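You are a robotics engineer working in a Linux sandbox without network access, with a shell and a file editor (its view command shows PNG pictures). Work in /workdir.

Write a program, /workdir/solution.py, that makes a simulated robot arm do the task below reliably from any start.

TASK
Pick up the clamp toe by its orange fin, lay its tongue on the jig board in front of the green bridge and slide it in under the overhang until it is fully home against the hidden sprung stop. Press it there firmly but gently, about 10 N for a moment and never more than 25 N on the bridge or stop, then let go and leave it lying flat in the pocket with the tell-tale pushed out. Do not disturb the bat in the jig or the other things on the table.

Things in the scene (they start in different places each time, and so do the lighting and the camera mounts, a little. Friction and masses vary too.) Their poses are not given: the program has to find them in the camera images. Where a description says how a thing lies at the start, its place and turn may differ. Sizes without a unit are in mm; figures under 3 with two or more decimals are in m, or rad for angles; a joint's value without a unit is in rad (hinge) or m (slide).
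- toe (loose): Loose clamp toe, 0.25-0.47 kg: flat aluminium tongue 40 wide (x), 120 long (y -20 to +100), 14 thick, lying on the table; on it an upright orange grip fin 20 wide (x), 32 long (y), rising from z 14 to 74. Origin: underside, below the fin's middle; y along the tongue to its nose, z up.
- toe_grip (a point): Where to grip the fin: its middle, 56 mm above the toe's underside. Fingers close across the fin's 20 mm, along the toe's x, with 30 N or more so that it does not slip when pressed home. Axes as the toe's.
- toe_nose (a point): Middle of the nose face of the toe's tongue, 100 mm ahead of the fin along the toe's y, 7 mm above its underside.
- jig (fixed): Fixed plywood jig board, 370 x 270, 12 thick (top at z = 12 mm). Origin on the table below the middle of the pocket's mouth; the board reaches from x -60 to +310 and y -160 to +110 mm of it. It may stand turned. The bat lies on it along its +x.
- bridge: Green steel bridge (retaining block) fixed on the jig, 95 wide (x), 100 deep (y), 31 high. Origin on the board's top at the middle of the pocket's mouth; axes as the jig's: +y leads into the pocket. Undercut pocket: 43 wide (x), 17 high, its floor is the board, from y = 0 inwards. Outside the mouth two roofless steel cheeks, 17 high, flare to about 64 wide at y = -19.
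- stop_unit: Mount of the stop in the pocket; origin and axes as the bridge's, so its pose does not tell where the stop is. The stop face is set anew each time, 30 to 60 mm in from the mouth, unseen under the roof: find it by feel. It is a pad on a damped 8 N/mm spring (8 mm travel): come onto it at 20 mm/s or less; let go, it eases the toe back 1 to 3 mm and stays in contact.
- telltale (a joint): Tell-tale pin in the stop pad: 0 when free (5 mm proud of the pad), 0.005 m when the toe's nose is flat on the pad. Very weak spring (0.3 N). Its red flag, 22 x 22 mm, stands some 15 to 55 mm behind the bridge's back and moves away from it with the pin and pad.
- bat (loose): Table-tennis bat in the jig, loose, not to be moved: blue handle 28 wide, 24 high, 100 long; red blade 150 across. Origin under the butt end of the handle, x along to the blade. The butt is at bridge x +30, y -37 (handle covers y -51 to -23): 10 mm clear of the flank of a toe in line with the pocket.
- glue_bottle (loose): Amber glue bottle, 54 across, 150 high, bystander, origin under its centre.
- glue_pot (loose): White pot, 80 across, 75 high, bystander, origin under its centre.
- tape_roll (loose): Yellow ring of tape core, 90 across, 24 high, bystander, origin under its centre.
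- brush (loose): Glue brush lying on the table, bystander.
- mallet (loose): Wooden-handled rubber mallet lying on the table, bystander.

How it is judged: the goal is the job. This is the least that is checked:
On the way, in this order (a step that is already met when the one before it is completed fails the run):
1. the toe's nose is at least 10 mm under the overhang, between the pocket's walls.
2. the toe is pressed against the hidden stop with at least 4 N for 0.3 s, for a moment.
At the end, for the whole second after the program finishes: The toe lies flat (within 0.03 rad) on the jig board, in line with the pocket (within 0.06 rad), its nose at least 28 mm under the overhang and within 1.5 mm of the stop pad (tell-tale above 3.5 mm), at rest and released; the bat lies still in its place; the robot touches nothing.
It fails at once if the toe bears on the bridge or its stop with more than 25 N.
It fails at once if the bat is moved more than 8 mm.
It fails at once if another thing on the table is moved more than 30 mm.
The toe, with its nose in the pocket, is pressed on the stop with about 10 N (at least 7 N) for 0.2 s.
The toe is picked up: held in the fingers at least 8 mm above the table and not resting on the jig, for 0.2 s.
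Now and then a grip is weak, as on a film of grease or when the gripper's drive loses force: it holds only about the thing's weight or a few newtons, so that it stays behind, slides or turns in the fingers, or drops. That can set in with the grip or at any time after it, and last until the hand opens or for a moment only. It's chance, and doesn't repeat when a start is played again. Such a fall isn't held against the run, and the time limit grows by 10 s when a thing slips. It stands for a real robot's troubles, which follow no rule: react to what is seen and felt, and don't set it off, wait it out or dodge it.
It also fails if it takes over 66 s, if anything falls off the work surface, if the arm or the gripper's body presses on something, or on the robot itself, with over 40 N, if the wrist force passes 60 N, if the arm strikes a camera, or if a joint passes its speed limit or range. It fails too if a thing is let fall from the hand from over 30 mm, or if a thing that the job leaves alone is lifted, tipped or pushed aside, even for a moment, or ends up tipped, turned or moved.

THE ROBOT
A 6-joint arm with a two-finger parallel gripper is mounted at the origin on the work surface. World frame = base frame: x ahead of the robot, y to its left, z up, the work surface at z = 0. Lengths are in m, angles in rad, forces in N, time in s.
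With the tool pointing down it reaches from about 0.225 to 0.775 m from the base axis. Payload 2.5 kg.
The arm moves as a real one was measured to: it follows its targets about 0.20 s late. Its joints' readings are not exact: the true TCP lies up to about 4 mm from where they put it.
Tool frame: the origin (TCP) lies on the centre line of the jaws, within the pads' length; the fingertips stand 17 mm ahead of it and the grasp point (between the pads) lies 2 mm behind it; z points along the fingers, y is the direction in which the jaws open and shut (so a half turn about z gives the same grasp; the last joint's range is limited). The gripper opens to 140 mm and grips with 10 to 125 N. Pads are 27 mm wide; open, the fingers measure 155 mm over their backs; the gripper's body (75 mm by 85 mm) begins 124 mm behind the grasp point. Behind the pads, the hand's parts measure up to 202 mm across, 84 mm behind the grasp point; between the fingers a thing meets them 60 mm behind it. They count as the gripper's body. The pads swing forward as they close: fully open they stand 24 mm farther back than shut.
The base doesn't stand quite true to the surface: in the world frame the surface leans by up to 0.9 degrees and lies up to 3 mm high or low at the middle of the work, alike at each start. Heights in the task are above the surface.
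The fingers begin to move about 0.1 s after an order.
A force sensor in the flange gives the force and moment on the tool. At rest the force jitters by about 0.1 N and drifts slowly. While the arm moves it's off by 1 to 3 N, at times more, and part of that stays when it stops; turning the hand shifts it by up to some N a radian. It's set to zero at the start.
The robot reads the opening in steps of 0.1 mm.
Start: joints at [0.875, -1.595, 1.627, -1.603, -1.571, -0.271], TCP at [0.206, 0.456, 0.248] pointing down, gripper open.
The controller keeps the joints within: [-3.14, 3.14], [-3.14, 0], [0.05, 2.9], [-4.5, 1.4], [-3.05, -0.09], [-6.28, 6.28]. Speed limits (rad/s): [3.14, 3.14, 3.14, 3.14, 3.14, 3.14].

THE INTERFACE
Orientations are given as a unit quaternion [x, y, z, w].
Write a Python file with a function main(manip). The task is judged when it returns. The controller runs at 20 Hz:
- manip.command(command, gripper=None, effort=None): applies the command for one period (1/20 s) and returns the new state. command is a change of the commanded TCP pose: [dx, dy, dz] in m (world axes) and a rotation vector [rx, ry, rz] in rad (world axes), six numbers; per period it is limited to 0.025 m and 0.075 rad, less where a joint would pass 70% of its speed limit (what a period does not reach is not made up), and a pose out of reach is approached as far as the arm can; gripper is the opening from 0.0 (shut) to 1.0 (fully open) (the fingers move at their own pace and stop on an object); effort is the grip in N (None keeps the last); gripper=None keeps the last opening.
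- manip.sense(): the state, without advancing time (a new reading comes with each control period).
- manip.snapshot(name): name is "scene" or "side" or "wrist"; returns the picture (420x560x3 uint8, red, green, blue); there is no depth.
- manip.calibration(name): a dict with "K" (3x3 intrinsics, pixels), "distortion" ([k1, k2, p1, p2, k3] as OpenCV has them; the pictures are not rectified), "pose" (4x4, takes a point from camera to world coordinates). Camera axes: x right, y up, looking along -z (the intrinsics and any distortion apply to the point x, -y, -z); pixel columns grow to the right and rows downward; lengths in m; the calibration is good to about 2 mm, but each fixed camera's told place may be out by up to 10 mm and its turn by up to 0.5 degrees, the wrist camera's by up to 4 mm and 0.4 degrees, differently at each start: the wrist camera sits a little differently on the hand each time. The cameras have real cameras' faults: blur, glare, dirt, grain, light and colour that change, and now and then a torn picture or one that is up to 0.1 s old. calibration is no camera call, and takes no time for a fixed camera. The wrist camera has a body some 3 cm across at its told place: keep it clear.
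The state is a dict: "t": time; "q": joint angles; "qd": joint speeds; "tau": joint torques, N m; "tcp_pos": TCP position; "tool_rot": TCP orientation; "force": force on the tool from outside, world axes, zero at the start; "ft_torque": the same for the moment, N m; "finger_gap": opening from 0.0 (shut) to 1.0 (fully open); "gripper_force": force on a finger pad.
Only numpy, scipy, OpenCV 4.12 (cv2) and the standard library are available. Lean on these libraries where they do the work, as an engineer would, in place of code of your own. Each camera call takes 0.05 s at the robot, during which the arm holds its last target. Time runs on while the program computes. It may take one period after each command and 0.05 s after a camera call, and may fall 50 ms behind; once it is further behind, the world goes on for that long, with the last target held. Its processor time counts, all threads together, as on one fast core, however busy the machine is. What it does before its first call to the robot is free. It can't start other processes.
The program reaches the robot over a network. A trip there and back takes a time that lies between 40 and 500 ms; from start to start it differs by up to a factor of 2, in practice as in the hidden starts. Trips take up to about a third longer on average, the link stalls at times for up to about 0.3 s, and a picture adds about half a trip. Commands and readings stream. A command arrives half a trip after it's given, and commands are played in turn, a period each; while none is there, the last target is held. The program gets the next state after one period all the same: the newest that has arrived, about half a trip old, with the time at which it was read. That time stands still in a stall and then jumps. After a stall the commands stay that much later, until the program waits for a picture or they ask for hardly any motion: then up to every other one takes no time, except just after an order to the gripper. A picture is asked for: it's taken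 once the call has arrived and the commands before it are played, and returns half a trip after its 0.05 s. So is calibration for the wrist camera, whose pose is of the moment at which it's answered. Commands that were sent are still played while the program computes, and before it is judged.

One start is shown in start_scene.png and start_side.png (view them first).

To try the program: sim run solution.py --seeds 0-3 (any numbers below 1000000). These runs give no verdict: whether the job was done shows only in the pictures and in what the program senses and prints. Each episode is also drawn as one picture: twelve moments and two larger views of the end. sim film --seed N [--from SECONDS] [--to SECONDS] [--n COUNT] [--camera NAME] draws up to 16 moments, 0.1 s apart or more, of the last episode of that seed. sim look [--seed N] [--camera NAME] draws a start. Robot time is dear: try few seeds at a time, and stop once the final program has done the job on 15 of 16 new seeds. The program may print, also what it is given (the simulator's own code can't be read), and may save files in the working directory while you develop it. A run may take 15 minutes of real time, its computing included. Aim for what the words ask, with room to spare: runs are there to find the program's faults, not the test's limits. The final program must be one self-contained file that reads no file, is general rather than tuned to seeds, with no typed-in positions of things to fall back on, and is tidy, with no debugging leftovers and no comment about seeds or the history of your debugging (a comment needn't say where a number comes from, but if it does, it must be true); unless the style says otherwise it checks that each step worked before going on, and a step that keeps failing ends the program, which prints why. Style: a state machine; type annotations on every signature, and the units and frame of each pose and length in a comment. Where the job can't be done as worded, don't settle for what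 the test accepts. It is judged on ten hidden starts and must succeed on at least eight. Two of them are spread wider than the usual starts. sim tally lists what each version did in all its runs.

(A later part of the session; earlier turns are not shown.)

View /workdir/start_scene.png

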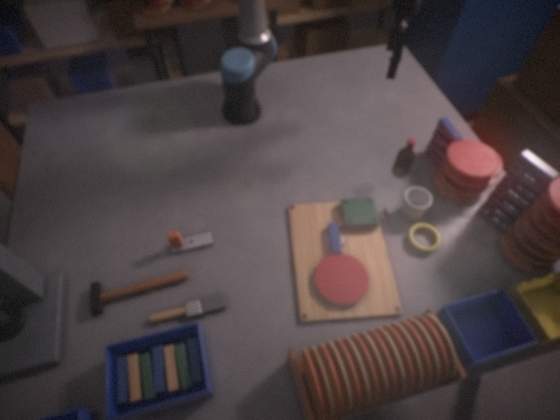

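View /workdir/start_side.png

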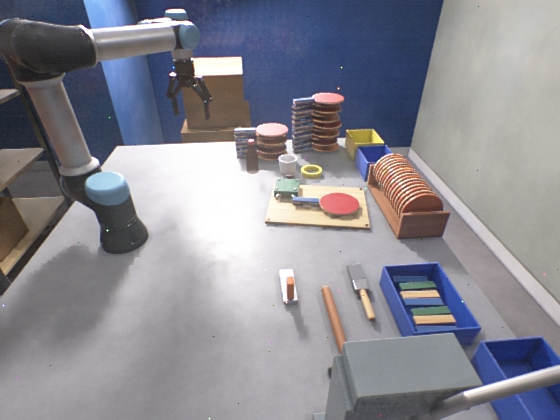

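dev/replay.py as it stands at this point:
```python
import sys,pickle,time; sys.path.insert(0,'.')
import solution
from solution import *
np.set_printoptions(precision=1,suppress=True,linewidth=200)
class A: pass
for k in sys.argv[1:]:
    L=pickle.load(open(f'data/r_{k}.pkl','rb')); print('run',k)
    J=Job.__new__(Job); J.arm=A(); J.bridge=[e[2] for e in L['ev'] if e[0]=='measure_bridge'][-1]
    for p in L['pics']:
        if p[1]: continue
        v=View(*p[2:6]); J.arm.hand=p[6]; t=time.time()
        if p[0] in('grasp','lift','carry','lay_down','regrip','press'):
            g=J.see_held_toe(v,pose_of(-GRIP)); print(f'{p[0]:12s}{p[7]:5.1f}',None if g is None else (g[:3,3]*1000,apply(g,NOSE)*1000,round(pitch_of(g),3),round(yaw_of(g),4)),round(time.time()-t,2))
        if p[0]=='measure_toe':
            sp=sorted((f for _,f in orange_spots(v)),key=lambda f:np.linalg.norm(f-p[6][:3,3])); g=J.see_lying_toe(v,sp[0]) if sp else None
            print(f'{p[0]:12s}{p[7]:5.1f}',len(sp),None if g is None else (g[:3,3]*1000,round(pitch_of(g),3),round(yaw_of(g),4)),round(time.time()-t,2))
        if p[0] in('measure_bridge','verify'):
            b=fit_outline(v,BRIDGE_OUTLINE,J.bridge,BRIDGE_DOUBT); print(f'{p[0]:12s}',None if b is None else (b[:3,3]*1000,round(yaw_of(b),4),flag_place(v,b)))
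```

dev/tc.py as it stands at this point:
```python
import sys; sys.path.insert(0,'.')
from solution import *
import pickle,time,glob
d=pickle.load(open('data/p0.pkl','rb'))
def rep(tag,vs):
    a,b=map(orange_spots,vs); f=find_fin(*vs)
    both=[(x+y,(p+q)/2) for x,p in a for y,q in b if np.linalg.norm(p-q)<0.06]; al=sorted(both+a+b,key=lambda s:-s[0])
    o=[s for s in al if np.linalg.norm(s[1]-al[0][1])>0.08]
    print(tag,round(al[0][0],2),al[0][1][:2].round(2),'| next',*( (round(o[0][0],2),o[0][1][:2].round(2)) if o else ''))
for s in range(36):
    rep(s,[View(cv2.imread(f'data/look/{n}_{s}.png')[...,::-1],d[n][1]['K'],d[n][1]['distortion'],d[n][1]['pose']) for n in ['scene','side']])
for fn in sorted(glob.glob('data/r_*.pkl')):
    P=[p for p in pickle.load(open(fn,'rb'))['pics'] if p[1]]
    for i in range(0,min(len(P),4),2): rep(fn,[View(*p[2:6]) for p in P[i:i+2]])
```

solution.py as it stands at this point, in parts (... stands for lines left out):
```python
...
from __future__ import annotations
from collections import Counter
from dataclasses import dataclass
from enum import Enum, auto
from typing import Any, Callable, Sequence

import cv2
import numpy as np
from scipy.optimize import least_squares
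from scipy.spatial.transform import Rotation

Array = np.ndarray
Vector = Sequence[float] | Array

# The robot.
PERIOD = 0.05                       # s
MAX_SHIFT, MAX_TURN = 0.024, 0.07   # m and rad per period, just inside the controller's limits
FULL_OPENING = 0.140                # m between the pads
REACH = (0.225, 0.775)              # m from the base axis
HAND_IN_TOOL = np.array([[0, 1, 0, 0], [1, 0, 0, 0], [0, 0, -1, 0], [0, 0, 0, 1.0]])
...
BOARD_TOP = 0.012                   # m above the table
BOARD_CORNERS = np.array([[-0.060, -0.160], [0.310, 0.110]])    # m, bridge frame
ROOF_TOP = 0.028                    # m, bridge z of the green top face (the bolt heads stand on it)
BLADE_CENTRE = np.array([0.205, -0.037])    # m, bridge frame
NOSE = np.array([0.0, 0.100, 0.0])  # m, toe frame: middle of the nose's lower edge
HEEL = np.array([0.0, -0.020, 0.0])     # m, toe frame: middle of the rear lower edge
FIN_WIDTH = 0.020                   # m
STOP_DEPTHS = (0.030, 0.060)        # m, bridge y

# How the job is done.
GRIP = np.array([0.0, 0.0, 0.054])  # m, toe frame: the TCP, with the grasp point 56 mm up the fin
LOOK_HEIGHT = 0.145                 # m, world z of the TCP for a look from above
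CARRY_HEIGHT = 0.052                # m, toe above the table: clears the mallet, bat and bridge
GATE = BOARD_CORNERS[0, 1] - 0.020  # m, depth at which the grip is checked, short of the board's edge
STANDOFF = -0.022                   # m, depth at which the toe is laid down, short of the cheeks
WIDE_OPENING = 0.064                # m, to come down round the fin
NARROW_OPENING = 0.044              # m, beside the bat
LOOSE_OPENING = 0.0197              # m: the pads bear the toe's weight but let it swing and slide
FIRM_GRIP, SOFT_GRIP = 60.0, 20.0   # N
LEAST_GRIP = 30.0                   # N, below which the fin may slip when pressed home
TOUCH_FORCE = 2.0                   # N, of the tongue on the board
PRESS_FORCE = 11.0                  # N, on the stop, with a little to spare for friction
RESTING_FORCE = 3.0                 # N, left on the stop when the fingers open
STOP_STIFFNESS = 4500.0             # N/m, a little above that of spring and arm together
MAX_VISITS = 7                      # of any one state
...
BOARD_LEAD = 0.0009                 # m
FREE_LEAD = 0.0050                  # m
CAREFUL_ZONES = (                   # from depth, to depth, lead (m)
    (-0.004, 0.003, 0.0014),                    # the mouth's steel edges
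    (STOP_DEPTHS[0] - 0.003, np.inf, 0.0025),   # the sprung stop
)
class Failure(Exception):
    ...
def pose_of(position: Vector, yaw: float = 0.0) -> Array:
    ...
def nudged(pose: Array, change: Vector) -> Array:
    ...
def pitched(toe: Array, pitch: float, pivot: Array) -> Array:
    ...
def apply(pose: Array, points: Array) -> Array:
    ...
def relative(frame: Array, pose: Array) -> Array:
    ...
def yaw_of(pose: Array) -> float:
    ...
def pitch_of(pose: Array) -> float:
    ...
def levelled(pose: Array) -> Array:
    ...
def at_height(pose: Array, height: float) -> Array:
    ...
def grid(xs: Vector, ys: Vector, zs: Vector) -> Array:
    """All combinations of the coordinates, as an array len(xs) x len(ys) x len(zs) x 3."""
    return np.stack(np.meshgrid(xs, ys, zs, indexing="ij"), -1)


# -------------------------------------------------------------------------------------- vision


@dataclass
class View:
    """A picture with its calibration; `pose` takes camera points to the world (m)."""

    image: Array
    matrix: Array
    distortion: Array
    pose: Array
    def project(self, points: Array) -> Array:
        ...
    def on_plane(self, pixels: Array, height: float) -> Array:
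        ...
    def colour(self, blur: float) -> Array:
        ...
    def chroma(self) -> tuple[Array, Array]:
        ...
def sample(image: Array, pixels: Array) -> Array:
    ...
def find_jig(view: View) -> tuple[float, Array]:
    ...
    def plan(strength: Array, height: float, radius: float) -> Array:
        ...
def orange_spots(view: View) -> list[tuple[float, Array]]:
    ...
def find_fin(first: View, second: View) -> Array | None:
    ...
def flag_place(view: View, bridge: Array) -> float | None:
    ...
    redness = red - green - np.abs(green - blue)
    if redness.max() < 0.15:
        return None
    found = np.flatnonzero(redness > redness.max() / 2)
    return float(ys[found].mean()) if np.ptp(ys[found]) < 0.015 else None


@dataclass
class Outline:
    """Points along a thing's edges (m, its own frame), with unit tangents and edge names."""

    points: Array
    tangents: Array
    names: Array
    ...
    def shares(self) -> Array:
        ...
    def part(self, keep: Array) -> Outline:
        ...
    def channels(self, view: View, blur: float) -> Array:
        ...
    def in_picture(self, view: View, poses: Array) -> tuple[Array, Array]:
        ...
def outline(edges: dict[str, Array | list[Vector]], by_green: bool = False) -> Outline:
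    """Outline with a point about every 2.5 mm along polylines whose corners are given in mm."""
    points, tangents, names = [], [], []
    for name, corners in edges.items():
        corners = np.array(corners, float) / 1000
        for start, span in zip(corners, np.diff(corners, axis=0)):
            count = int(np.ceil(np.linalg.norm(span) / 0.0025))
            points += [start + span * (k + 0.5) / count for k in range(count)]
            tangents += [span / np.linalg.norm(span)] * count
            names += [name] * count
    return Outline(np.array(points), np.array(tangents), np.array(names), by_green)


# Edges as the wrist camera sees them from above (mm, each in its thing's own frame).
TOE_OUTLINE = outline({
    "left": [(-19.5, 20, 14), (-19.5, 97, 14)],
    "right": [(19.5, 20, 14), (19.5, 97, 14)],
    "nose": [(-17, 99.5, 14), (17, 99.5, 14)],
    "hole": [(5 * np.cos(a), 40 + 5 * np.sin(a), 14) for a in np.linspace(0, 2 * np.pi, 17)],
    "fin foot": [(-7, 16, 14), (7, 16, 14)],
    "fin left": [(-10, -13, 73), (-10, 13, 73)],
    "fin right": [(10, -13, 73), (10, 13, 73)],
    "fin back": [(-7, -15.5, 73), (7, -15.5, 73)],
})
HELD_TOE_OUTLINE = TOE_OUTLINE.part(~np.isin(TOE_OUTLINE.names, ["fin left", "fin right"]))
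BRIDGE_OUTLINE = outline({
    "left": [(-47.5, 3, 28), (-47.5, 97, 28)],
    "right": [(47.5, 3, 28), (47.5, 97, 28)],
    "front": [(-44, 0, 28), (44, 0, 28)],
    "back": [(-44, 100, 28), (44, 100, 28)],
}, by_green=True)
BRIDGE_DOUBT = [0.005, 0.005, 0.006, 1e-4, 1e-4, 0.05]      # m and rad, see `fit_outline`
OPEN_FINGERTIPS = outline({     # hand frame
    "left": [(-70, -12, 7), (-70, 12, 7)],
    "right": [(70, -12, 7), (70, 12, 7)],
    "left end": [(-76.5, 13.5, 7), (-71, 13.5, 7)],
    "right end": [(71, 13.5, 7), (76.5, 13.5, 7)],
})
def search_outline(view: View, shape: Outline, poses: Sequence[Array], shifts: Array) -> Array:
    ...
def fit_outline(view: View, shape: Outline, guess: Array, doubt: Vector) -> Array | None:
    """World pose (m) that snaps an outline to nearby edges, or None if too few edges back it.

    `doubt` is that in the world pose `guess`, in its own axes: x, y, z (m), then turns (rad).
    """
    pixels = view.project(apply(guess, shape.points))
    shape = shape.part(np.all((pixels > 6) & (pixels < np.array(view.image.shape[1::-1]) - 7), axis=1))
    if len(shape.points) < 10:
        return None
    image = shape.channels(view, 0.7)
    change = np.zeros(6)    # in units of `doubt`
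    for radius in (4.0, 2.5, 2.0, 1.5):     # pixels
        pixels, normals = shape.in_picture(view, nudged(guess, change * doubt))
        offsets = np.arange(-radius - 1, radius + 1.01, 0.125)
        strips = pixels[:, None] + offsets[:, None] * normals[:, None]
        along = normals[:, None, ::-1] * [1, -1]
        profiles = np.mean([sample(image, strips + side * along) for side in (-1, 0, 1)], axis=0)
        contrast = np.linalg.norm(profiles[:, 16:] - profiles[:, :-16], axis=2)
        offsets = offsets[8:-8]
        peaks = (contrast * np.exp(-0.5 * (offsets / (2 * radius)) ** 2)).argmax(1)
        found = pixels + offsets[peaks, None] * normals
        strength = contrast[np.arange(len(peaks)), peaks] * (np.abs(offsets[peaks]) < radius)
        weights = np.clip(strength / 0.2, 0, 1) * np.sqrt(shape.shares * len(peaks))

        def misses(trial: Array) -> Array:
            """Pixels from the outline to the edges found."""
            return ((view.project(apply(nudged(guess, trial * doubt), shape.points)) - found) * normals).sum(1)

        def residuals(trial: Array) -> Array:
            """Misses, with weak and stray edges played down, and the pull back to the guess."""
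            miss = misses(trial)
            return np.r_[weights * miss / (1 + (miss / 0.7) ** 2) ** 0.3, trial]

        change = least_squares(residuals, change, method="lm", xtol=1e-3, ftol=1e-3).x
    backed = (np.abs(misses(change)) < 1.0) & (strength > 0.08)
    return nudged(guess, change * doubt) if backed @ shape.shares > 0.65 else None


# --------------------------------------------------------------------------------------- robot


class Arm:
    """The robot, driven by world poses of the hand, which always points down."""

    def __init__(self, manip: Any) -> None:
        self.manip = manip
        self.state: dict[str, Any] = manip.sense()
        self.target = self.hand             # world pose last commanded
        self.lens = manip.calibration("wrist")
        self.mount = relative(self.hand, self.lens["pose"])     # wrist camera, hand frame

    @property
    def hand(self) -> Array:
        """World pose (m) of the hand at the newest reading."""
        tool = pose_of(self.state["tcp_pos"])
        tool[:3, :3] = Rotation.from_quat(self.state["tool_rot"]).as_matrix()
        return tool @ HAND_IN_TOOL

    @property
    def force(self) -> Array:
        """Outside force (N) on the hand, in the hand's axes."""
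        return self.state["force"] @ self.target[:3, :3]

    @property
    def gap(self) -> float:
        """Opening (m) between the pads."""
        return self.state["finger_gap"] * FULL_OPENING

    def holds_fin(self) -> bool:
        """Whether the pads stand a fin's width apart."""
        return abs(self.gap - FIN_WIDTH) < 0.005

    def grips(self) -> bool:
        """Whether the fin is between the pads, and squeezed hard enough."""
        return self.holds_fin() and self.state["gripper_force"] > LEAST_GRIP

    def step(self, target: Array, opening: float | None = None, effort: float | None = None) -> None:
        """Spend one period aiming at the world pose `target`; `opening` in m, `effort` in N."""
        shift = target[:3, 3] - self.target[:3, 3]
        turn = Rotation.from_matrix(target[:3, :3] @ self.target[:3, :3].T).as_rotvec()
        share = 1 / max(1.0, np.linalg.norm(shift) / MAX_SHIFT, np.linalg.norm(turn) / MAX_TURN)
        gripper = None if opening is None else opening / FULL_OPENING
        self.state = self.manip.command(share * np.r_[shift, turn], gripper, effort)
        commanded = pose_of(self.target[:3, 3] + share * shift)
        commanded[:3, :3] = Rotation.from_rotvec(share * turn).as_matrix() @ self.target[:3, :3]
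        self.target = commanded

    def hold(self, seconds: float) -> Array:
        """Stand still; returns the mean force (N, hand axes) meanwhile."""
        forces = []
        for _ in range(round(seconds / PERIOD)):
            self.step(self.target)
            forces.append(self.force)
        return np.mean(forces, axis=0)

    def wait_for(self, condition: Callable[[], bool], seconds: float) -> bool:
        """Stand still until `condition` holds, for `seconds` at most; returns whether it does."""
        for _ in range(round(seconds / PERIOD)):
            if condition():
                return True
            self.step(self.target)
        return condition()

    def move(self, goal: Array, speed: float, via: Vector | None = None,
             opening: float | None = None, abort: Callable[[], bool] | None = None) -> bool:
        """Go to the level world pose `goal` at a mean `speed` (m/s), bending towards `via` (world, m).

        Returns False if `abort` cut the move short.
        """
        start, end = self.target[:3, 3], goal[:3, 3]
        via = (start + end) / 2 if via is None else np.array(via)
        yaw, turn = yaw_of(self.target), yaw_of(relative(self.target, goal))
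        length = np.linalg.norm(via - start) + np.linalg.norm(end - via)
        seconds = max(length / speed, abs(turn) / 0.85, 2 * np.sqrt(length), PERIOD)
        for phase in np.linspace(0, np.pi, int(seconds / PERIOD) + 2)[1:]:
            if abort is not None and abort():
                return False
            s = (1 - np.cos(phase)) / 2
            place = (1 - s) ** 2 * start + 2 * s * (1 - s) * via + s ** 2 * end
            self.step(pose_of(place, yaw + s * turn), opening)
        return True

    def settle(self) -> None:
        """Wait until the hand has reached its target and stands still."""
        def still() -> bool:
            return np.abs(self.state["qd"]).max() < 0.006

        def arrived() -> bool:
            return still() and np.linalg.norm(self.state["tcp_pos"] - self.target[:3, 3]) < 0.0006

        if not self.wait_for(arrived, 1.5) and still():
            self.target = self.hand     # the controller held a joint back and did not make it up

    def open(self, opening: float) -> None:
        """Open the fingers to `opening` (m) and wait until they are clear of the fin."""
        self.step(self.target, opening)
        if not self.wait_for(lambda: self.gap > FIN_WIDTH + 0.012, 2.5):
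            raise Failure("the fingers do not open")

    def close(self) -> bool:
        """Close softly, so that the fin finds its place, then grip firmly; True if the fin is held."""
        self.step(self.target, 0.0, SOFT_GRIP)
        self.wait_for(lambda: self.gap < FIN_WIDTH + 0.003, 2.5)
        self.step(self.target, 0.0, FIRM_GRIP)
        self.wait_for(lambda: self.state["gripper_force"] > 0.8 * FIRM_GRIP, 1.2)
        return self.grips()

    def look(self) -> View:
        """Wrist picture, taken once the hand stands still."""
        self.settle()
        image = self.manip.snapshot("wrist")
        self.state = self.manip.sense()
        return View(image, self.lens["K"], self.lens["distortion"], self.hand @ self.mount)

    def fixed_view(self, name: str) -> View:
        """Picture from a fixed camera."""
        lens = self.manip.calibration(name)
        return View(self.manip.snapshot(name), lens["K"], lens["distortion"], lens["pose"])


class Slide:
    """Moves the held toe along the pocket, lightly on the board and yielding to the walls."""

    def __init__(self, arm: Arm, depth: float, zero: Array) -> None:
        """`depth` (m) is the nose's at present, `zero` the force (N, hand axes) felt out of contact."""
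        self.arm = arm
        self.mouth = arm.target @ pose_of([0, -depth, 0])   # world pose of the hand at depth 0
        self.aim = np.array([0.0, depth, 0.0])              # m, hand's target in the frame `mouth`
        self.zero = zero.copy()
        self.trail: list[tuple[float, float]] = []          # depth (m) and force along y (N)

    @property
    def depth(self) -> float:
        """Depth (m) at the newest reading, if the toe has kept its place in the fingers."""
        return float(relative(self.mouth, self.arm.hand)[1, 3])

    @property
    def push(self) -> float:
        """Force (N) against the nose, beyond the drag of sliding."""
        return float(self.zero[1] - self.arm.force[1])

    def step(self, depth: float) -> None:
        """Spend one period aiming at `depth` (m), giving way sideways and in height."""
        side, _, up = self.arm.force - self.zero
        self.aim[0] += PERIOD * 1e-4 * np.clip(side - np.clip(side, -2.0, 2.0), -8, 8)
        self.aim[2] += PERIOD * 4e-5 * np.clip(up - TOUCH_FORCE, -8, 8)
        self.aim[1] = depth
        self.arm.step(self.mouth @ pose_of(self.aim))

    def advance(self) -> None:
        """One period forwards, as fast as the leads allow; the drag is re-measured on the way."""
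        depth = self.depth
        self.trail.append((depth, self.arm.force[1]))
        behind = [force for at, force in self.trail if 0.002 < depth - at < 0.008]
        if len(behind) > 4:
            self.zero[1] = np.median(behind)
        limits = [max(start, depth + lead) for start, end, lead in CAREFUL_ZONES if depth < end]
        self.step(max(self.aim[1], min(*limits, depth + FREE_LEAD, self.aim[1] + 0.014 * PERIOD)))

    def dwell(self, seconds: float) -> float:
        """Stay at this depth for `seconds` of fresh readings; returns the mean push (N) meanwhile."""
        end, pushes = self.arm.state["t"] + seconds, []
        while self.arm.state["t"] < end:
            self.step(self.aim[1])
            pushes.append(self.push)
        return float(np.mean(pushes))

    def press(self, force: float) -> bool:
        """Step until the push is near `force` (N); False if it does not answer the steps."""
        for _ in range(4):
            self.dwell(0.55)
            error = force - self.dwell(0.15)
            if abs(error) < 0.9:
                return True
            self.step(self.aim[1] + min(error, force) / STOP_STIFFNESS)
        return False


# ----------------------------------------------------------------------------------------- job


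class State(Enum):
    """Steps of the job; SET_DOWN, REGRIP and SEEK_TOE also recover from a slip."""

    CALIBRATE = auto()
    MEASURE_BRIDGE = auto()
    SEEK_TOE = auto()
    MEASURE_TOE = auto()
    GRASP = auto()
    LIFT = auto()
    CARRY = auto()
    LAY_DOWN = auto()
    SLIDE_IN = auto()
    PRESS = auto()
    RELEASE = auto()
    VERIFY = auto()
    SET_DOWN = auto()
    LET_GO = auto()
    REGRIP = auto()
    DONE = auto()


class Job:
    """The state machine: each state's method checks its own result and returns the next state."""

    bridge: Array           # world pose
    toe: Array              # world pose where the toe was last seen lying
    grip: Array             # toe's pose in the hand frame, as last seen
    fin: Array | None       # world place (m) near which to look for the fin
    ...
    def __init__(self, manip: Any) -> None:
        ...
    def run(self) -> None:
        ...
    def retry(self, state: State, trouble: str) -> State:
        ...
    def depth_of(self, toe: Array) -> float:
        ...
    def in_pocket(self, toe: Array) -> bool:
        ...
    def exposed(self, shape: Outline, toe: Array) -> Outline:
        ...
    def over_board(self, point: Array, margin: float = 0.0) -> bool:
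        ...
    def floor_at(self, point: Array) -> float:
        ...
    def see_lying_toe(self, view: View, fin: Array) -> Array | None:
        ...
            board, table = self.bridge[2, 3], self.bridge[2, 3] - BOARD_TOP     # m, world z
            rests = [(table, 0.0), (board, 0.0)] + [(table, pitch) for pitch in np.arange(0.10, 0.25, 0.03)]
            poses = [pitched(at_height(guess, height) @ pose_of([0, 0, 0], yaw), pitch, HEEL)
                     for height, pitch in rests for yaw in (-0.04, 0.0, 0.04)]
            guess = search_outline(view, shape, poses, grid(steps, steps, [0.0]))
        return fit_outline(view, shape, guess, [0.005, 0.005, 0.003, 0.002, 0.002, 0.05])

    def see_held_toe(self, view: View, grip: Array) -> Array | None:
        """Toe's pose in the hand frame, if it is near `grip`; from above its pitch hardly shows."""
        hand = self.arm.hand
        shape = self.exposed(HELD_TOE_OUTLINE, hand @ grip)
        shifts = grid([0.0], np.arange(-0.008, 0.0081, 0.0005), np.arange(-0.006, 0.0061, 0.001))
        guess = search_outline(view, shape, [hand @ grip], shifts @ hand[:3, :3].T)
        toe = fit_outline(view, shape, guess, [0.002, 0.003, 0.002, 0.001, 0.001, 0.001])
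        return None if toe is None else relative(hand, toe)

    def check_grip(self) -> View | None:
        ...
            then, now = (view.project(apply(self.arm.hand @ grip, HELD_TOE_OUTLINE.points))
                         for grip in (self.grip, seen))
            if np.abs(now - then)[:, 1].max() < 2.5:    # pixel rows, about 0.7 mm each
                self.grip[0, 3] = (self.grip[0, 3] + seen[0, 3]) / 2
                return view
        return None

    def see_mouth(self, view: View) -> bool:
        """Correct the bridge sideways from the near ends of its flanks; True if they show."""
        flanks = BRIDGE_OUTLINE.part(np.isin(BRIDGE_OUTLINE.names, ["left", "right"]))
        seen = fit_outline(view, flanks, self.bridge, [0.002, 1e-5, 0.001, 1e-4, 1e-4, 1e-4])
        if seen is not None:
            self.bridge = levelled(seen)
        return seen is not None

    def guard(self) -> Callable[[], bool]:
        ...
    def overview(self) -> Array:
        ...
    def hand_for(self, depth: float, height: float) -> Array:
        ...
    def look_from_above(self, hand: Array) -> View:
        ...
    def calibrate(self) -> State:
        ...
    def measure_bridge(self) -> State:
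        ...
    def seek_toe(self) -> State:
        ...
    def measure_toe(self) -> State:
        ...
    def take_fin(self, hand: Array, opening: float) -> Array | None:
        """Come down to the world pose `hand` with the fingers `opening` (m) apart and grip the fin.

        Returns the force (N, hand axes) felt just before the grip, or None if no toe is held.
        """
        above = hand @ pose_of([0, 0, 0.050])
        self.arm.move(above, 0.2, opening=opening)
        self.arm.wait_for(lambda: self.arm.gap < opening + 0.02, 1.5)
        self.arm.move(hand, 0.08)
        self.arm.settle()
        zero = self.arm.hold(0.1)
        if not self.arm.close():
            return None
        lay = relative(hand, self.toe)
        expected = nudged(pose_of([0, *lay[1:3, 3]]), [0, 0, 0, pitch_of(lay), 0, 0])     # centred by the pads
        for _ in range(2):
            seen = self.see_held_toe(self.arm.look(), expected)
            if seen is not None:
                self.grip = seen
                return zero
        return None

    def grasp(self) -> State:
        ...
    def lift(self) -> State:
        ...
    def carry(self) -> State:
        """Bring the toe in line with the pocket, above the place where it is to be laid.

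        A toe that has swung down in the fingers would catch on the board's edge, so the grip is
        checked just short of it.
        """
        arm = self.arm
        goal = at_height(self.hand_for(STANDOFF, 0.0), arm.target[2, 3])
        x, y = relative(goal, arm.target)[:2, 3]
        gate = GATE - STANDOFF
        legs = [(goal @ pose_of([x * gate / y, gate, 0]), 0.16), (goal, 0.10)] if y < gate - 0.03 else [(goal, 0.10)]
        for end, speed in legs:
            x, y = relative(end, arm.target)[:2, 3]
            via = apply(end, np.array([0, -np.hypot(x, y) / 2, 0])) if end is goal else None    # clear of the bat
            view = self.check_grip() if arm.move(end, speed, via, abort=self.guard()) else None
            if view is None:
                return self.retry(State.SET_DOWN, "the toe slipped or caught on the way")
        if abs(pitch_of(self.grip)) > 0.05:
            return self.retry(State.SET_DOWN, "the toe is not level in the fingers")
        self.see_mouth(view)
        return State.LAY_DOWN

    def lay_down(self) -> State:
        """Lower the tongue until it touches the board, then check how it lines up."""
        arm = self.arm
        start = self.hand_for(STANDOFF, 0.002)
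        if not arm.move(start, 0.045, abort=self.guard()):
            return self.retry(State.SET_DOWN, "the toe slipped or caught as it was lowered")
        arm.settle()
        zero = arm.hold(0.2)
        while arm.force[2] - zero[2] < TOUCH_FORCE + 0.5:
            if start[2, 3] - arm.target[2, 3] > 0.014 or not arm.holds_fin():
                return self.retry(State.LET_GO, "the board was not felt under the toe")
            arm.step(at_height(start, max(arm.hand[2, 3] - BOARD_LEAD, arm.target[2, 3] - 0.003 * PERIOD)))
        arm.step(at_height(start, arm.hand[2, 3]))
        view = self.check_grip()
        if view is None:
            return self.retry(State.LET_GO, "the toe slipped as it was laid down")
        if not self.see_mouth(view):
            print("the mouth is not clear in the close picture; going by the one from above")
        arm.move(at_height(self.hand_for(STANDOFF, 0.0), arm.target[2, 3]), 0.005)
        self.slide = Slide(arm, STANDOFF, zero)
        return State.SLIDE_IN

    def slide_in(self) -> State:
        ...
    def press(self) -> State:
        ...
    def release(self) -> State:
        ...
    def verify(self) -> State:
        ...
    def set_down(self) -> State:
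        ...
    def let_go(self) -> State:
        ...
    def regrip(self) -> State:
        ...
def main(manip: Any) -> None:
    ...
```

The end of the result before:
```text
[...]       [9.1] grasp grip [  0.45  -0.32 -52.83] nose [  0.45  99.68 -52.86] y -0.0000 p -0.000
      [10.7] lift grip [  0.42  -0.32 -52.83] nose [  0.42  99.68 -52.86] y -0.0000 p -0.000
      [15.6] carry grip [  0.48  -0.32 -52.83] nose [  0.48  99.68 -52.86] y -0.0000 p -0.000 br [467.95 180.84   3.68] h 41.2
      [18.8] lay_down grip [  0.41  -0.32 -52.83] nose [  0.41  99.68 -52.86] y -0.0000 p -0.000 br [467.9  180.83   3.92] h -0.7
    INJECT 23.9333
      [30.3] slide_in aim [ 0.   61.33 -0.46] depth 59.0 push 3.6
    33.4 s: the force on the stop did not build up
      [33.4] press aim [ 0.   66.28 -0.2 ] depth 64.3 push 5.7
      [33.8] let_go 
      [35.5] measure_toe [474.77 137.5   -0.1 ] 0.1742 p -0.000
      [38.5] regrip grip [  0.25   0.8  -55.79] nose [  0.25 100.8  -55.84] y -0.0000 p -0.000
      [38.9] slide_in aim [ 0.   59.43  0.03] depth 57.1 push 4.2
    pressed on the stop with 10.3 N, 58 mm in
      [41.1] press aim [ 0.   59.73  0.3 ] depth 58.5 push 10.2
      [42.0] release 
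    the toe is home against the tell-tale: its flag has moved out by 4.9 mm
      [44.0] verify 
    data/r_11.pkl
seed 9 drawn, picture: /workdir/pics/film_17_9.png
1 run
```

```bash
cd /workdir; python3 - <<'E'
import pickle,numpy as np,sys
sys.path.insert(0,'.')
from solution import *
np.set_printoptions(precision=2,suppress=True,linewidth=200)
for k in (9,10):
  L=pickle.load(open(f'data/r_{k}.pkl','rb'))
  for st,i,pts,g,r,d,names in L['fits']:
    if 'hole' in names and st!='measure_toe': print(st,L['pics'][i][7],(relative(L['pics'][i][6],g)[:3,3]*1000),None if r is None else relative(L['pics'][i][6],r)[:3,3]*1000)
  print([(round(s[4]['t'],1),round(s[4]['gripper_force'])) for s in L['states'] if s[0]=='lift'][::10])
E
python3 dev/plot.py f 10 grasp lift carry
```

View /workdir/m2.png

```text
grasp 8.9667 [  0.  -0. -50.] [  0.05   0.47 -49.66]
lift 10.525 [  0.05  -0.03 -50.66] None
lift 10.725 [  0.05  -0.03 -50.66] None
grasp 18.25 [  0.     0.48 -50.  ] [  0.29   0.56 -50.6 ]
lift 19.8083 [  0.29   0.06 -51.6 ] [  0.51   0.41 -50.92]
carry 23.0583 [  0.4   -0.44 -53.6 ] [  0.44   1.14 -52.02]
grasp 28.6917 [ -0.    0.5 -53. ] [  0.27   0.73 -53.76]
lift 30.35 [  0.27  -1.27 -56.76] [  0.43  -2.13 -59.08]
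lift 30.5583 [  0.27  -1.27 -56.76] [  0.42  -2.1  -59.1 ]
grasp 37.7667 [  0.     0.49 -51.  ] None
grasp 37.9583 [  0.     0.49 -51.  ] None
grasp 42.7417 [ -0.     0.47 -51.  ] [  0.57   0.58 -52.76]
lift 44.55 [  0.57  -0.92 -54.76] [  0.43   0.43 -50.96]
carry 47.0417 [  0.5   -0.92 -54.76] [ -0.17   0.71 -52.68]
lay_down 51.3333 [  0.17   0.08 -51.76] [  0.4    1.12 -52.05]
[(9.0, 60), (9.5, 59), (10.0, 59), (18.4, 60), (18.9, 59), (19.4, 59), (29.1, 59), (29.5, 59), (30.0, 59), (43.2, 59), (43.7, 59), (44.2, 59)]
grasp 9.8917 [  0.    -0.52 -50.  ] [  0.16  -0.67 -50.6 ]
lift 11.5333 [  0.16  -0.67 -50.6 ] None
lift 11.7583 [  0.16  -0.67 -50.6 ] [  0.34  -0.76 -50.69]
grasp 20.1083 [  0.     0.48 -51.  ] None
grasp 20.3167 [ -0.     0.48 -51.  ] None
grasp 25.5667 [  0.     0.49 -50.  ] [  0.19   0.51 -50.76]
lift 27.375 [  0.19   0.01 -50.76] None
lift 27.65 [  0.19   0.01 -50.76] None
grasp 35.3167 [  0.    -0.52 -52.  ] [  0.33  -0.15 -51.77]
lift 36.9583 [  0.33  -0.65 -51.77] None
lift 37.1833 [  0.33  -0.15 -50.77] None
grasp 44.8917 [  0.    -0.02 -50.  ] [  0.31   0.37 -49.7 ]
lift 46.5833 [  0.31   0.37 -48.7 ] None
lift 46.7833 [  0.31   0.37 -48.7 ] None
grasp 54.35 [  0.    -0.51 -52.  ] [  0.24  -0.2  -50.96]
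lift 55.9917 [  0.24  -0.2  -50.96] [  0.28  -0.2  -50.77]
carry 58.3417 [  0.26  -1.7  -54.96] [  0.23   0.13 -52.66]
carry 61.1917 [  0.25  -1.7  -54.96] None
carry 61.4 [  0.25  -1.7  -54.96] None
[(9.9, 60), (10.4, 59), (10.9, 59), (25.8, 59), (26.3, 59), (26.8, 59), (35.5, 59), (36.0, 59), (36.5, 59), (45.2, 59), (45.7, 59), (46.2, 59), (54.8, 59), (55.3, 59), (55.8, 59)]
```

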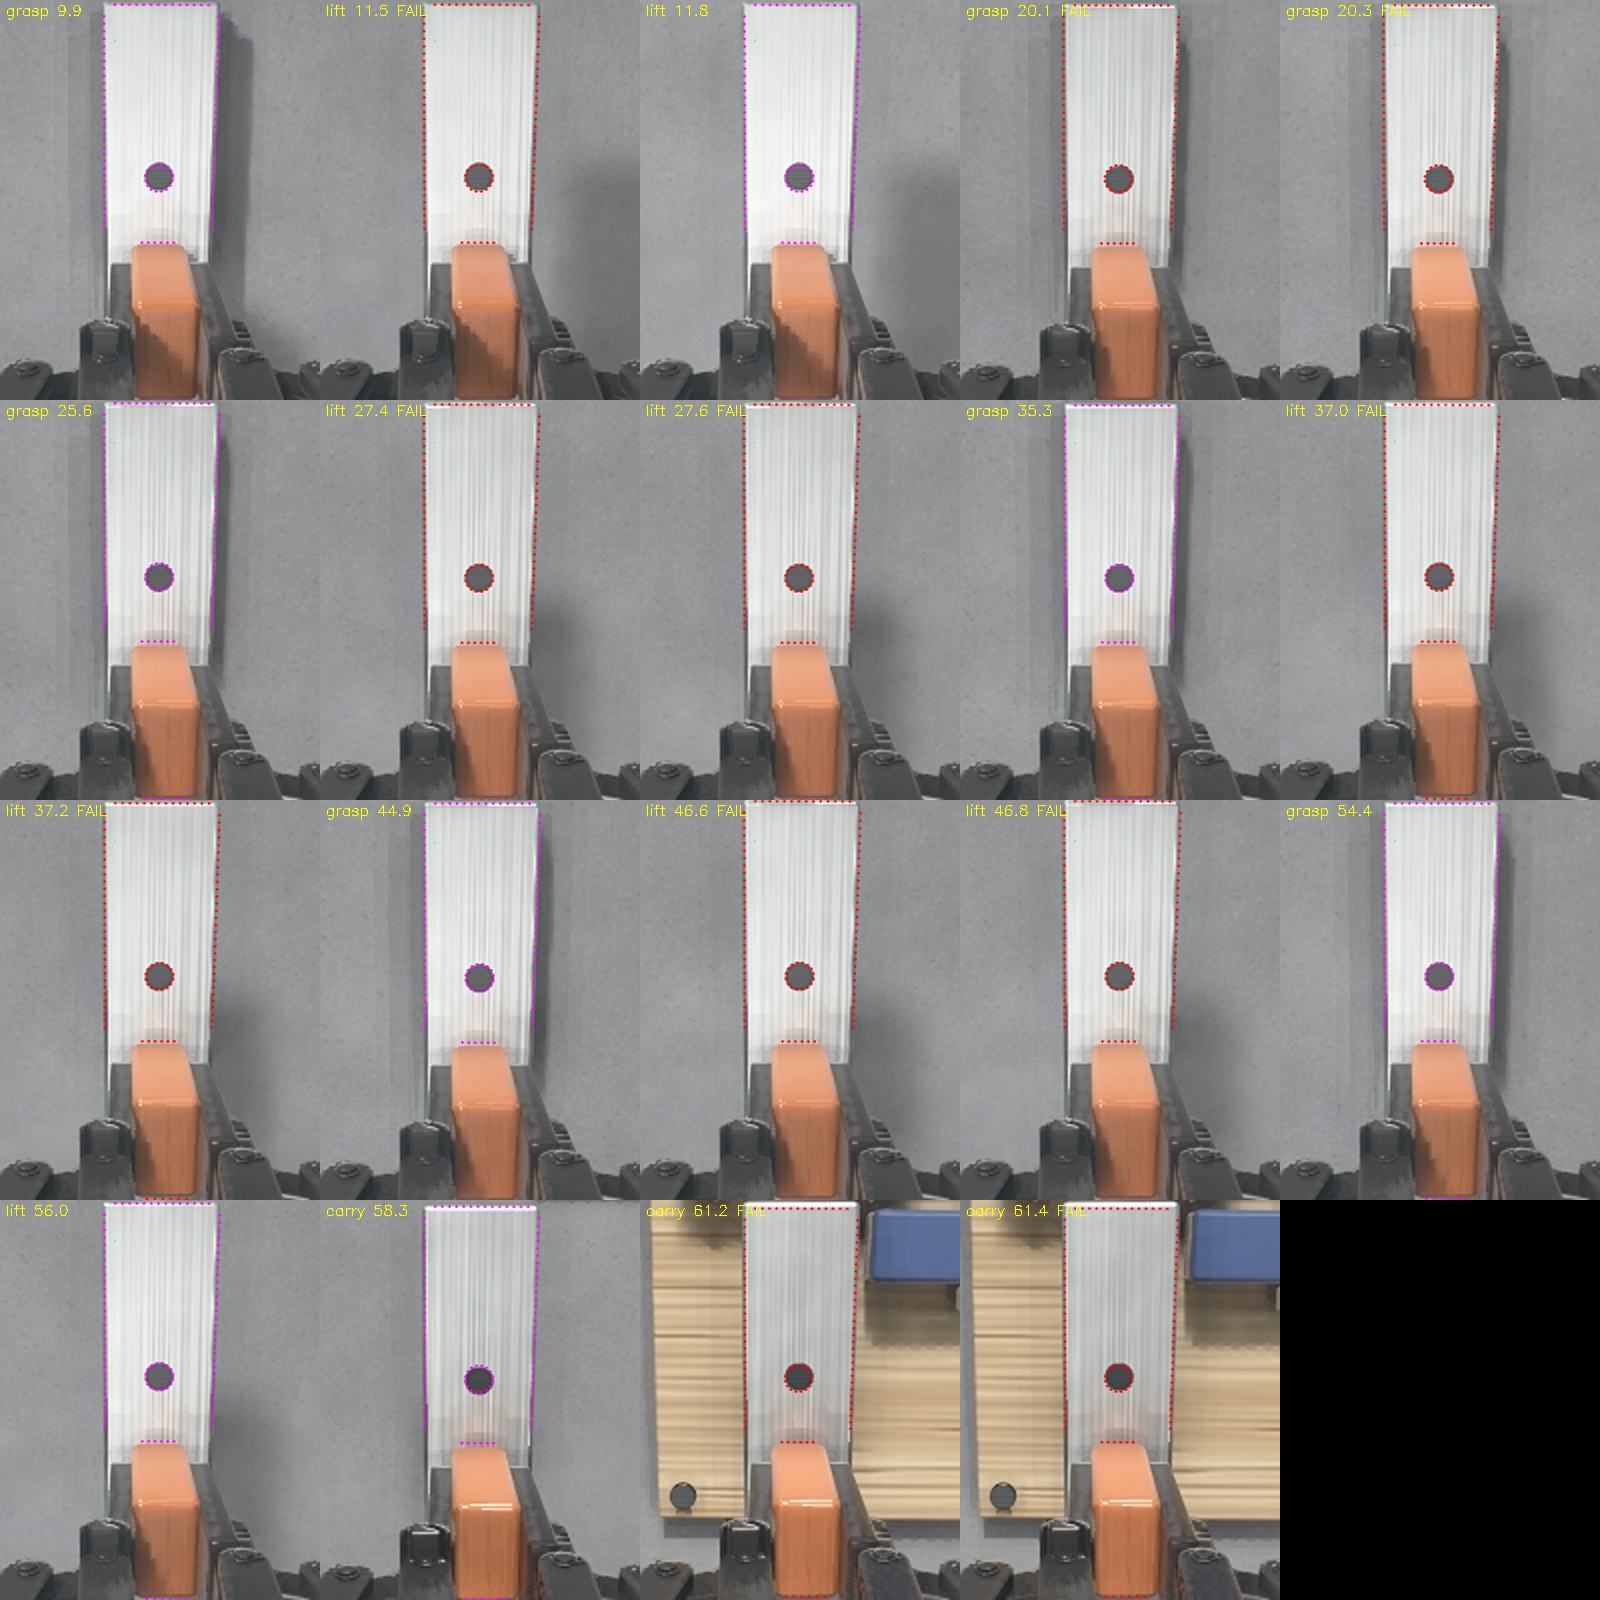

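```bash
cd /workdir; python3 - <<'E'
exec(open('dev/ed.py').read())
rep('''@dataclass
class Outline:''','''def fin_ends(view: View, toe: Array) -> Array:
    """How far (m, toe y) the fin's front foot and top back edge show from where the world pose
    `toe` puts them; NaN for one that does not show."""
    red_green, _ = view.chroma()
    ys = np.arange(-0.008, 0.0081, 0.00025)
    ends = []
    for y, z, inward in ((0.015, 0.014, -1), (-0.0155, 0.073, 1)):
        patch = apply(toe, grid(np.linspace(-0.005, 0.005, 11), y + ys, [z])[:, :, 0])
        profile = sample(red_green, view.project(patch)).mean(0)
        rise = inward * (profile[8:] - profile[:-8])
        ends.append(ys[4 + rise.argmax()] if rise.max() > 0.03 else np.nan)
    return np.array(ends)


@dataclass
class Outline:''')
rep("(-7, 16, 14), (7, 16, 14)","(-7, 15, 14), (7, 15, 14)")
save()
E
cat > dev/replay.py <<'E'
import sys,pickle,time; sys.path.insert(0,'.')
import solution
from solution import *
np.set_printoptions(precision=2,suppress=True,linewidth=200)
class A: pass
for k in sys.argv[1:]:
    L=pickle.load(open(f'data/r_{k}.pkl','rb')); print('run',k)
    J=Job.__new__(Job); J.arm=A(); J.bridge=[e[2] for e in L['ev'] if e[0]=='measure_bridge'][-1]
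    for p in L['pics']:
        if p[1]: continue
        v=View(*p[2:6]); J.arm.hand=p[6]; t=time.time()
        if p[0] in('grasp','lift','carry','lay_down','regrip','press'):
            g=J.see_held_toe(v,pose_of(-GRIP)); print(f'{p[0]:12s}{p[7]:5.1f}',fin_ends(v,p[6]@pose_of(-GRIP))*1000,None if g is None else g[:3,3]*1000)
E
python3 dev/replay.py 0 1 2 3 4 5 6 7 8 9 10 11
```

```text
run 0
grasp        10.9 [0.25 0.5 ] [  0.59  -0.11 -54.45]
lift         12.5 [-0.25  0.5 ] [  0.66  -0.17 -54.58]
carry        15.6 [0.  0.5] [  0.61  -0.53 -55.27]
lay_down     20.6 [-0.25  0.5 ] [  0.69  -0.51 -55.31]
regrip       44.5 [1.25 2.5 ] [  0.41   1.02 -56.19]
regrip       55.5 [1.25 2.5 ] [  0.76   1.01 -56.24]
run 1
grasp        10.7 [ 0.   -0.25] [  0.3    1.1  -51.08]
lift         12.4 [-3.5  nan] None
grasp        17.3 [0. 1.] [  0.53   0.77 -53.46]
lift         18.9 [0. 1.] [  0.41   0.54 -54.01]
carry        20.9 [0.25 0.5 ] [  0.28   1.08 -52.01]
lay_down     26.3 [0.25 0.5 ] [  0.34   1.04 -52.17]
regrip       55.1 [0.75 2.25] [ -0.15   0.07 -57.5 ]
regrip       66.5 [1.   2.25] [  0.07   0.13 -57.39]
run 2
grasp        10.2 [0.75 1.5 ] [  0.32   0.09 -55.94]
lift         11.8 [0.75 1.5 ] [  0.31   0.01 -56.11]
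carry        13.9 [0.75 1.5 ] [  0.56   0.03 -55.96]
lay_down     17.1 [0.75 1.5 ] [  0.36   0.01 -56.07]
run 3
grasp        10.0 [-0.5  -0.75] [  0.56   0.09 -54.29]
lift         11.5 [-0.5  -0.75] [  0.46   0.09 -54.32]
carry        14.5 [-0.25 -0.75] [ -0.06   0.37 -53.53]
lay_down     17.7 [-0.25 -0.75] [  0.58   0.02 -53.58]
run 4
grasp         9.6 [-0.75 -1.25] [  0.44   0.06 -51.35]
lift         11.2 [-0.75 -1.25] [  0.48   0.   -51.25]
carry        13.7 [-0.75 -1.75] [  0.84   0.07 -51.31]
lay_down     17.6 [-1.25 -1.75] [  0.87   0.46 -50.69]
run 5
grasp        10.3 [-0.5 -1. ] [  0.45   0.31 -50.99]
lift         11.9 [-0.5 -1. ] [  0.51   0.28 -51.  ]
carry        15.4 [-0.75 -1.  ] None
lay_down     18.6 [-1.  -1.5] [  0.83   0.36 -53.11]
run 6
grasp        11.9 [-3.5  -3.75] [  0.71  -2.   -50.49]
lift         14.4 [-3.5  -3.75] [  0.78  -2.41 -51.35]
grasp        25.0 [-0.25 -3.  ] None
lift         27.4 [-0.25 -3.  ] [  0.64  -1.55 -51.23]
carry        29.7 [-0.25 -3.  ] [  0.5   -1.09 -52.93]
run 7
grasp        11.0 [-0.5 -1. ] [  0.23   0.78 -50.62]
lift         12.8 [-0.5 -1. ] [  0.35   0.64 -50.93]
carry        16.9 [nan  7.] None
carry        18.6 [nan  7.] None
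run 8
grasp        12.7 [-4.25 -4.75] [  0.99  -3.04 -52.81]
lift         15.2 [-4.25 -4.75] [  0.93  -3.06 -52.81]
carry        19.1 [-4.  -4.5] [  0.98  -3.57 -51.48]
carry        20.8 [-3.75 -4.5 ] [  0.99  -3.6  -51.54]
grasp        31.7 [-4.5 -4.5] [  0.55  -3.73 -51.71]
lift         34.1 [-4.5 -4.5] [  0.6   -3.81 -51.83]
carry        36.0 [-4.5 -4.5] [  0.59  -3.82 -51.8 ]
lay_down     41.1 [-4.5 -4.5] [  0.51  -3.74 -51.71]
press        52.8 [6.5 nan] None
press        54.6 [6.75  nan] None
regrip       62.7 [-3.  -2.5] [  0.15  -3.95 -56.21]
regrip       64.4 [-2.75 -2.5 ] [  0.24  -3.89 -56.06]
run 9
grasp         9.0 [-1. -1.] [  0.06   0.56 -49.65]
lift         10.5 [-1. -1.] [  0.31   0.4  -50.06]
lift         10.7 [-1. -1.] [  0.31   0.39 -50.1 ]
grasp        18.2 [-0.25 -1.  ] [  0.31   0.57 -50.66]
lift         19.8 [-0.5 -1. ] [  0.54   0.42 -51.  ]
carry        23.1 [-0.25 -1.  ] [  0.42   1.08 -51.91]
grasp        28.7 [-0.25 -0.25] [  0.22   0.61 -53.05]
lift         30.4 [-0.25 -0.25] [  0.05   0.68 -51.75]
lift         30.6 [-0.25 -0.25] [  0.05   0.67 -51.77]
grasp        37.8 [-0.75 -1.  ] [  0.31   0.42 -50.93]
grasp        38.0 [-0.75 -1.  ] [  0.32   0.42 -50.94]
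grasp        42.7 [-0.25 -1.  ] [  0.49   0.54 -51.64]
lift         44.5 [-0.25 -1.  ] [  0.36   0.49 -50.85]
carry        47.0 [-0.25 -1.  ] [ -0.3    0.57 -50.47]
lay_down     51.3 [-0.25 -1.  ] [  0.4    1.02 -52.06]
run 10
grasp         9.9 [-1.25 -2.  ] [  0.17  -0.56 -50.94]
lift         11.5 [-1.75 -2.25] [  0.29  -0.67 -51.58]
lift         11.8 [-1.75 -2.25] [  0.29  -0.65 -51.21]
grasp        20.1 [-0.5 -1. ] [  0.22   0.45 -50.71]
grasp        20.3 [-0.5 -1. ] [  0.22   0.45 -50.71]
grasp        25.6 [-1. -1.] [  0.19   0.43 -50.71]
lift         27.4 [-1. -1.] [  0.19   0.33 -50.96]
lift         27.6 [-1. -1.] [  0.18   0.31 -50.99]
grasp        35.3 [-1.  -1.5] [  0.31  -0.1  -51.83]
lift         37.0 [-1. -1.] [  0.31  -0.1  -51.82]
lift         37.2 [-1.25 -1.  ] [  0.32  -0.11 -51.85]
grasp        44.9 [-1.25 -2.25] [  0.29   0.46 -49.74]
lift         46.6 [-1.25 -1.75] [  0.33   0.35 -49.67]
lift         46.8 [-1.25 -1.75] [  0.31   0.33 -49.68]
grasp        54.4 [-1.25 -1.5 ] [  0.29  -0.08 -51.53]
lift         56.0 [-1.25 -1.5 ] [  0.27  -0.08 -51.06]
carry        58.3 [-1.   -1.75] [  0.25   0.31 -52.15]
carry        61.2 [-1.   -1.75] [  0.39   0.39 -51.99]
carry        61.4 [-1.   -1.75] [  0.4    0.38 -52.  ]
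run 11
grasp         9.1 [-1.25 -2.  ] [  0.44  -0.41 -52.83]
lift         10.7 [-1.25 -2.  ] [  0.41  -0.36 -52.92]
carry        12.8 [-1.25 -1.75] [  0.48  -0.78 -51.44]
carry        13.0 [-1.25 -1.75] [  0.48  -0.75 -51.39]
carry        15.6 [-1.   -1.25] [  0.5   -0.52 -50.8 ]
lay_down     18.7 [-1.25 -1.25] [  0.33  -0.83 -51.49]
regrip       38.5 [2.   2.75] [  0.18   1.24 -54.98]
```

```bash
cd /workdir; python3 - <<'E'
exec(open('dev/ed.py').read())
between("    def see_held_toe","    def see_mouth",'''    def see_held_toe(self, view: View) -> Array | None:
        """Toe's pose in the hand frame, refined from `grip`; from above its pitch hardly shows."""
        hand = self.arm.hand
        shape = self.exposed(HELD_TOE_OUTLINE, hand @ self.grip)
        shifts = grid([0.0], np.arange(-0.005, 0.0051, 0.0005), np.arange(-0.005, 0.0051, 0.001))
        guess = search_outline(view, shape, [hand @ self.grip], shifts @ hand[:3, :3].T)
        toe = fit_outline(view, shape, guess, [0.002, 0.003, 0.002, 0.001, 0.001, 0.001])
        return None if toe is None else relative(hand, toe)

    def check_grip(self) -> View | None:
        """A wrist picture if the toe is still held firmly where it was, else None."""
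        for _ in range(2):      # one bad picture is no proof of a slip
            view = self.arm.look()
            if not self.arm.grips():
                return None
            if np.all(np.abs(fin_ends(view, self.arm.hand @ self.grip) - self.ends) < SLIP):
                return view
        return None

''')
between("    def see_mouth","    def guard",'''    def line_up(self, view: View) -> None:
        """Refine, as far as the picture allows, where the held toe and the pocket are sideways."""
        flanks = BRIDGE_OUTLINE.part(np.isin(BRIDGE_OUTLINE.names, ["left", "right"]))
        bridge = fit_outline(view, flanks, self.bridge, [0.002, 1e-5, 0.001, 1e-4, 1e-4, 1e-4])
        if bridge is not None:
            self.bridge = levelled(bridge)
        grip = self.see_held_toe(view)
        if grip is not None:
            self.grip[0, 3] += (grip[0, 3] - self.grip[0, 3]) / 3

''')
rep("        self.see_mouth(view)\n","        self.line_up(view)\n")
between("        if not self.see_mouth","        arm.move(at_height(self.hand_for","        self.line_up(view)\n")
between("        expected = nudged","    def grasp",'''        self.grip = nudged(pose_of([0, *lay[1:3, 3]]), [0, 0, 0, pitch_of(lay), 0, 0])    # centred by the pads
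        for _ in range(2):
            view = self.arm.look()
            seen = self.see_held_toe(view)
            self.grip = self.grip if seen is None else seen
            self.ends = fin_ends(view, self.arm.hand @ self.grip)
            if np.all(np.abs(self.ends) < 0.006):
                return zero
        return None

''')
rep("    fin: Array | None ","    ends: Array             # m, what `fin_ends` gave when the fin was gripped\n    fin: Array | None ")
rep("# toe's pose in the hand frame, as last seen","# toe's pose in the hand frame")
rep("LOOK_HEIGHT = ","SLIP = 0.0014                       # m, a shift of the fin in the fingers that counts as a slip\nLOOK_HEIGHT = ")
rep("np.abs(misses(change)) < 1.0","np.abs(misses(change)) < 1.3")
save()
E
sed 's/^    return nudged(guess, change \* doubt) if backed/    SUP.append(backed @ shape.shares)\n&/; s/^Array = np.ndarray/SUP=[]\n&/' solution.py > dev/sol_dbg.py
cat > dev/sup.py <<'E'
import sys,pickle,glob; sys.path.insert(0,'dev')
from sol_dbg import *
class A: pass
from collections import defaultdict
R=defaultdict(list)
for fn in sorted(glob.glob('data/r_*.pkl'),key=lambda f:int(f[7:-4]))[int(sys.argv[1]):]:
    L=pickle.load(open(fn,'rb'))
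    J=Job.__new__(Job); J.arm=A(); J.bridge=[e[2] for e in L['ev'] if e[0]=='measure_bridge'][-1]
    for st,i,pts,g,r,d,names in L['fits']:
        if st in('calibrate','measure_bridge'): fit_outline(View(*L['pics'][i][2:6]),OPEN_FINGERTIPS if st=='calibrate' else BRIDGE_OUTLINE,g,d); R[st].append(SUP[-1])
    for p in L['pics']:
        if p[1] or p[0]!='measure_toe': continue
        v=View(*p[2:6]); sp=sorted((f for _,f in orange_spots(v)),key=lambda f:np.linalg.norm(f-p[6][:3,3]))
        for k,f in enumerate(sp[:3]):
            J.see_lying_toe(v,f); R['toe' if k==0 and not(fn.endswith('_7.pkl') and p[7]>20) else 'other'].append(SUP[-1])
for k,v in R.items(): print(k,np.sort(v).round(2))
E
python3 dev/sup.py 0
```

```text
calibrate [1. 1. 1. 1. 1. 1. 1. 1. 1. 1. 1. 1.]
measure_bridge [0.99 0.99 1.   1.   1.   1.   1.   1.   1.   1.   1.   1.  ]
toe [0.83 0.83 0.85 0.85 0.86 0.86 0.88 0.89 0.9  0.91 0.92 0.94 0.94 0.94
 0.94 0.94 0.95 0.95 0.95 0.95 0.97 0.97 0.98 0.98 0.98 0.98 0.98 0.99
 0.99 0.99 0.99 1.   1.  ]
other [0.12 0.24 0.25 0.26 0.26 0.27 0.28 0.28 0.29 0.29 0.3  0.31 0.31 0.31
 0.33 0.33 0.34 0.34 0.34 0.35 0.35 0.36 0.37 0.37 0.37 0.37 0.38 0.39
 0.39 0.4  0.42 0.42 0.42 0.42 0.42 0.42 0.42 0.44 0.48 0.49 0.5  0.53
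 0.54 0.64]
```

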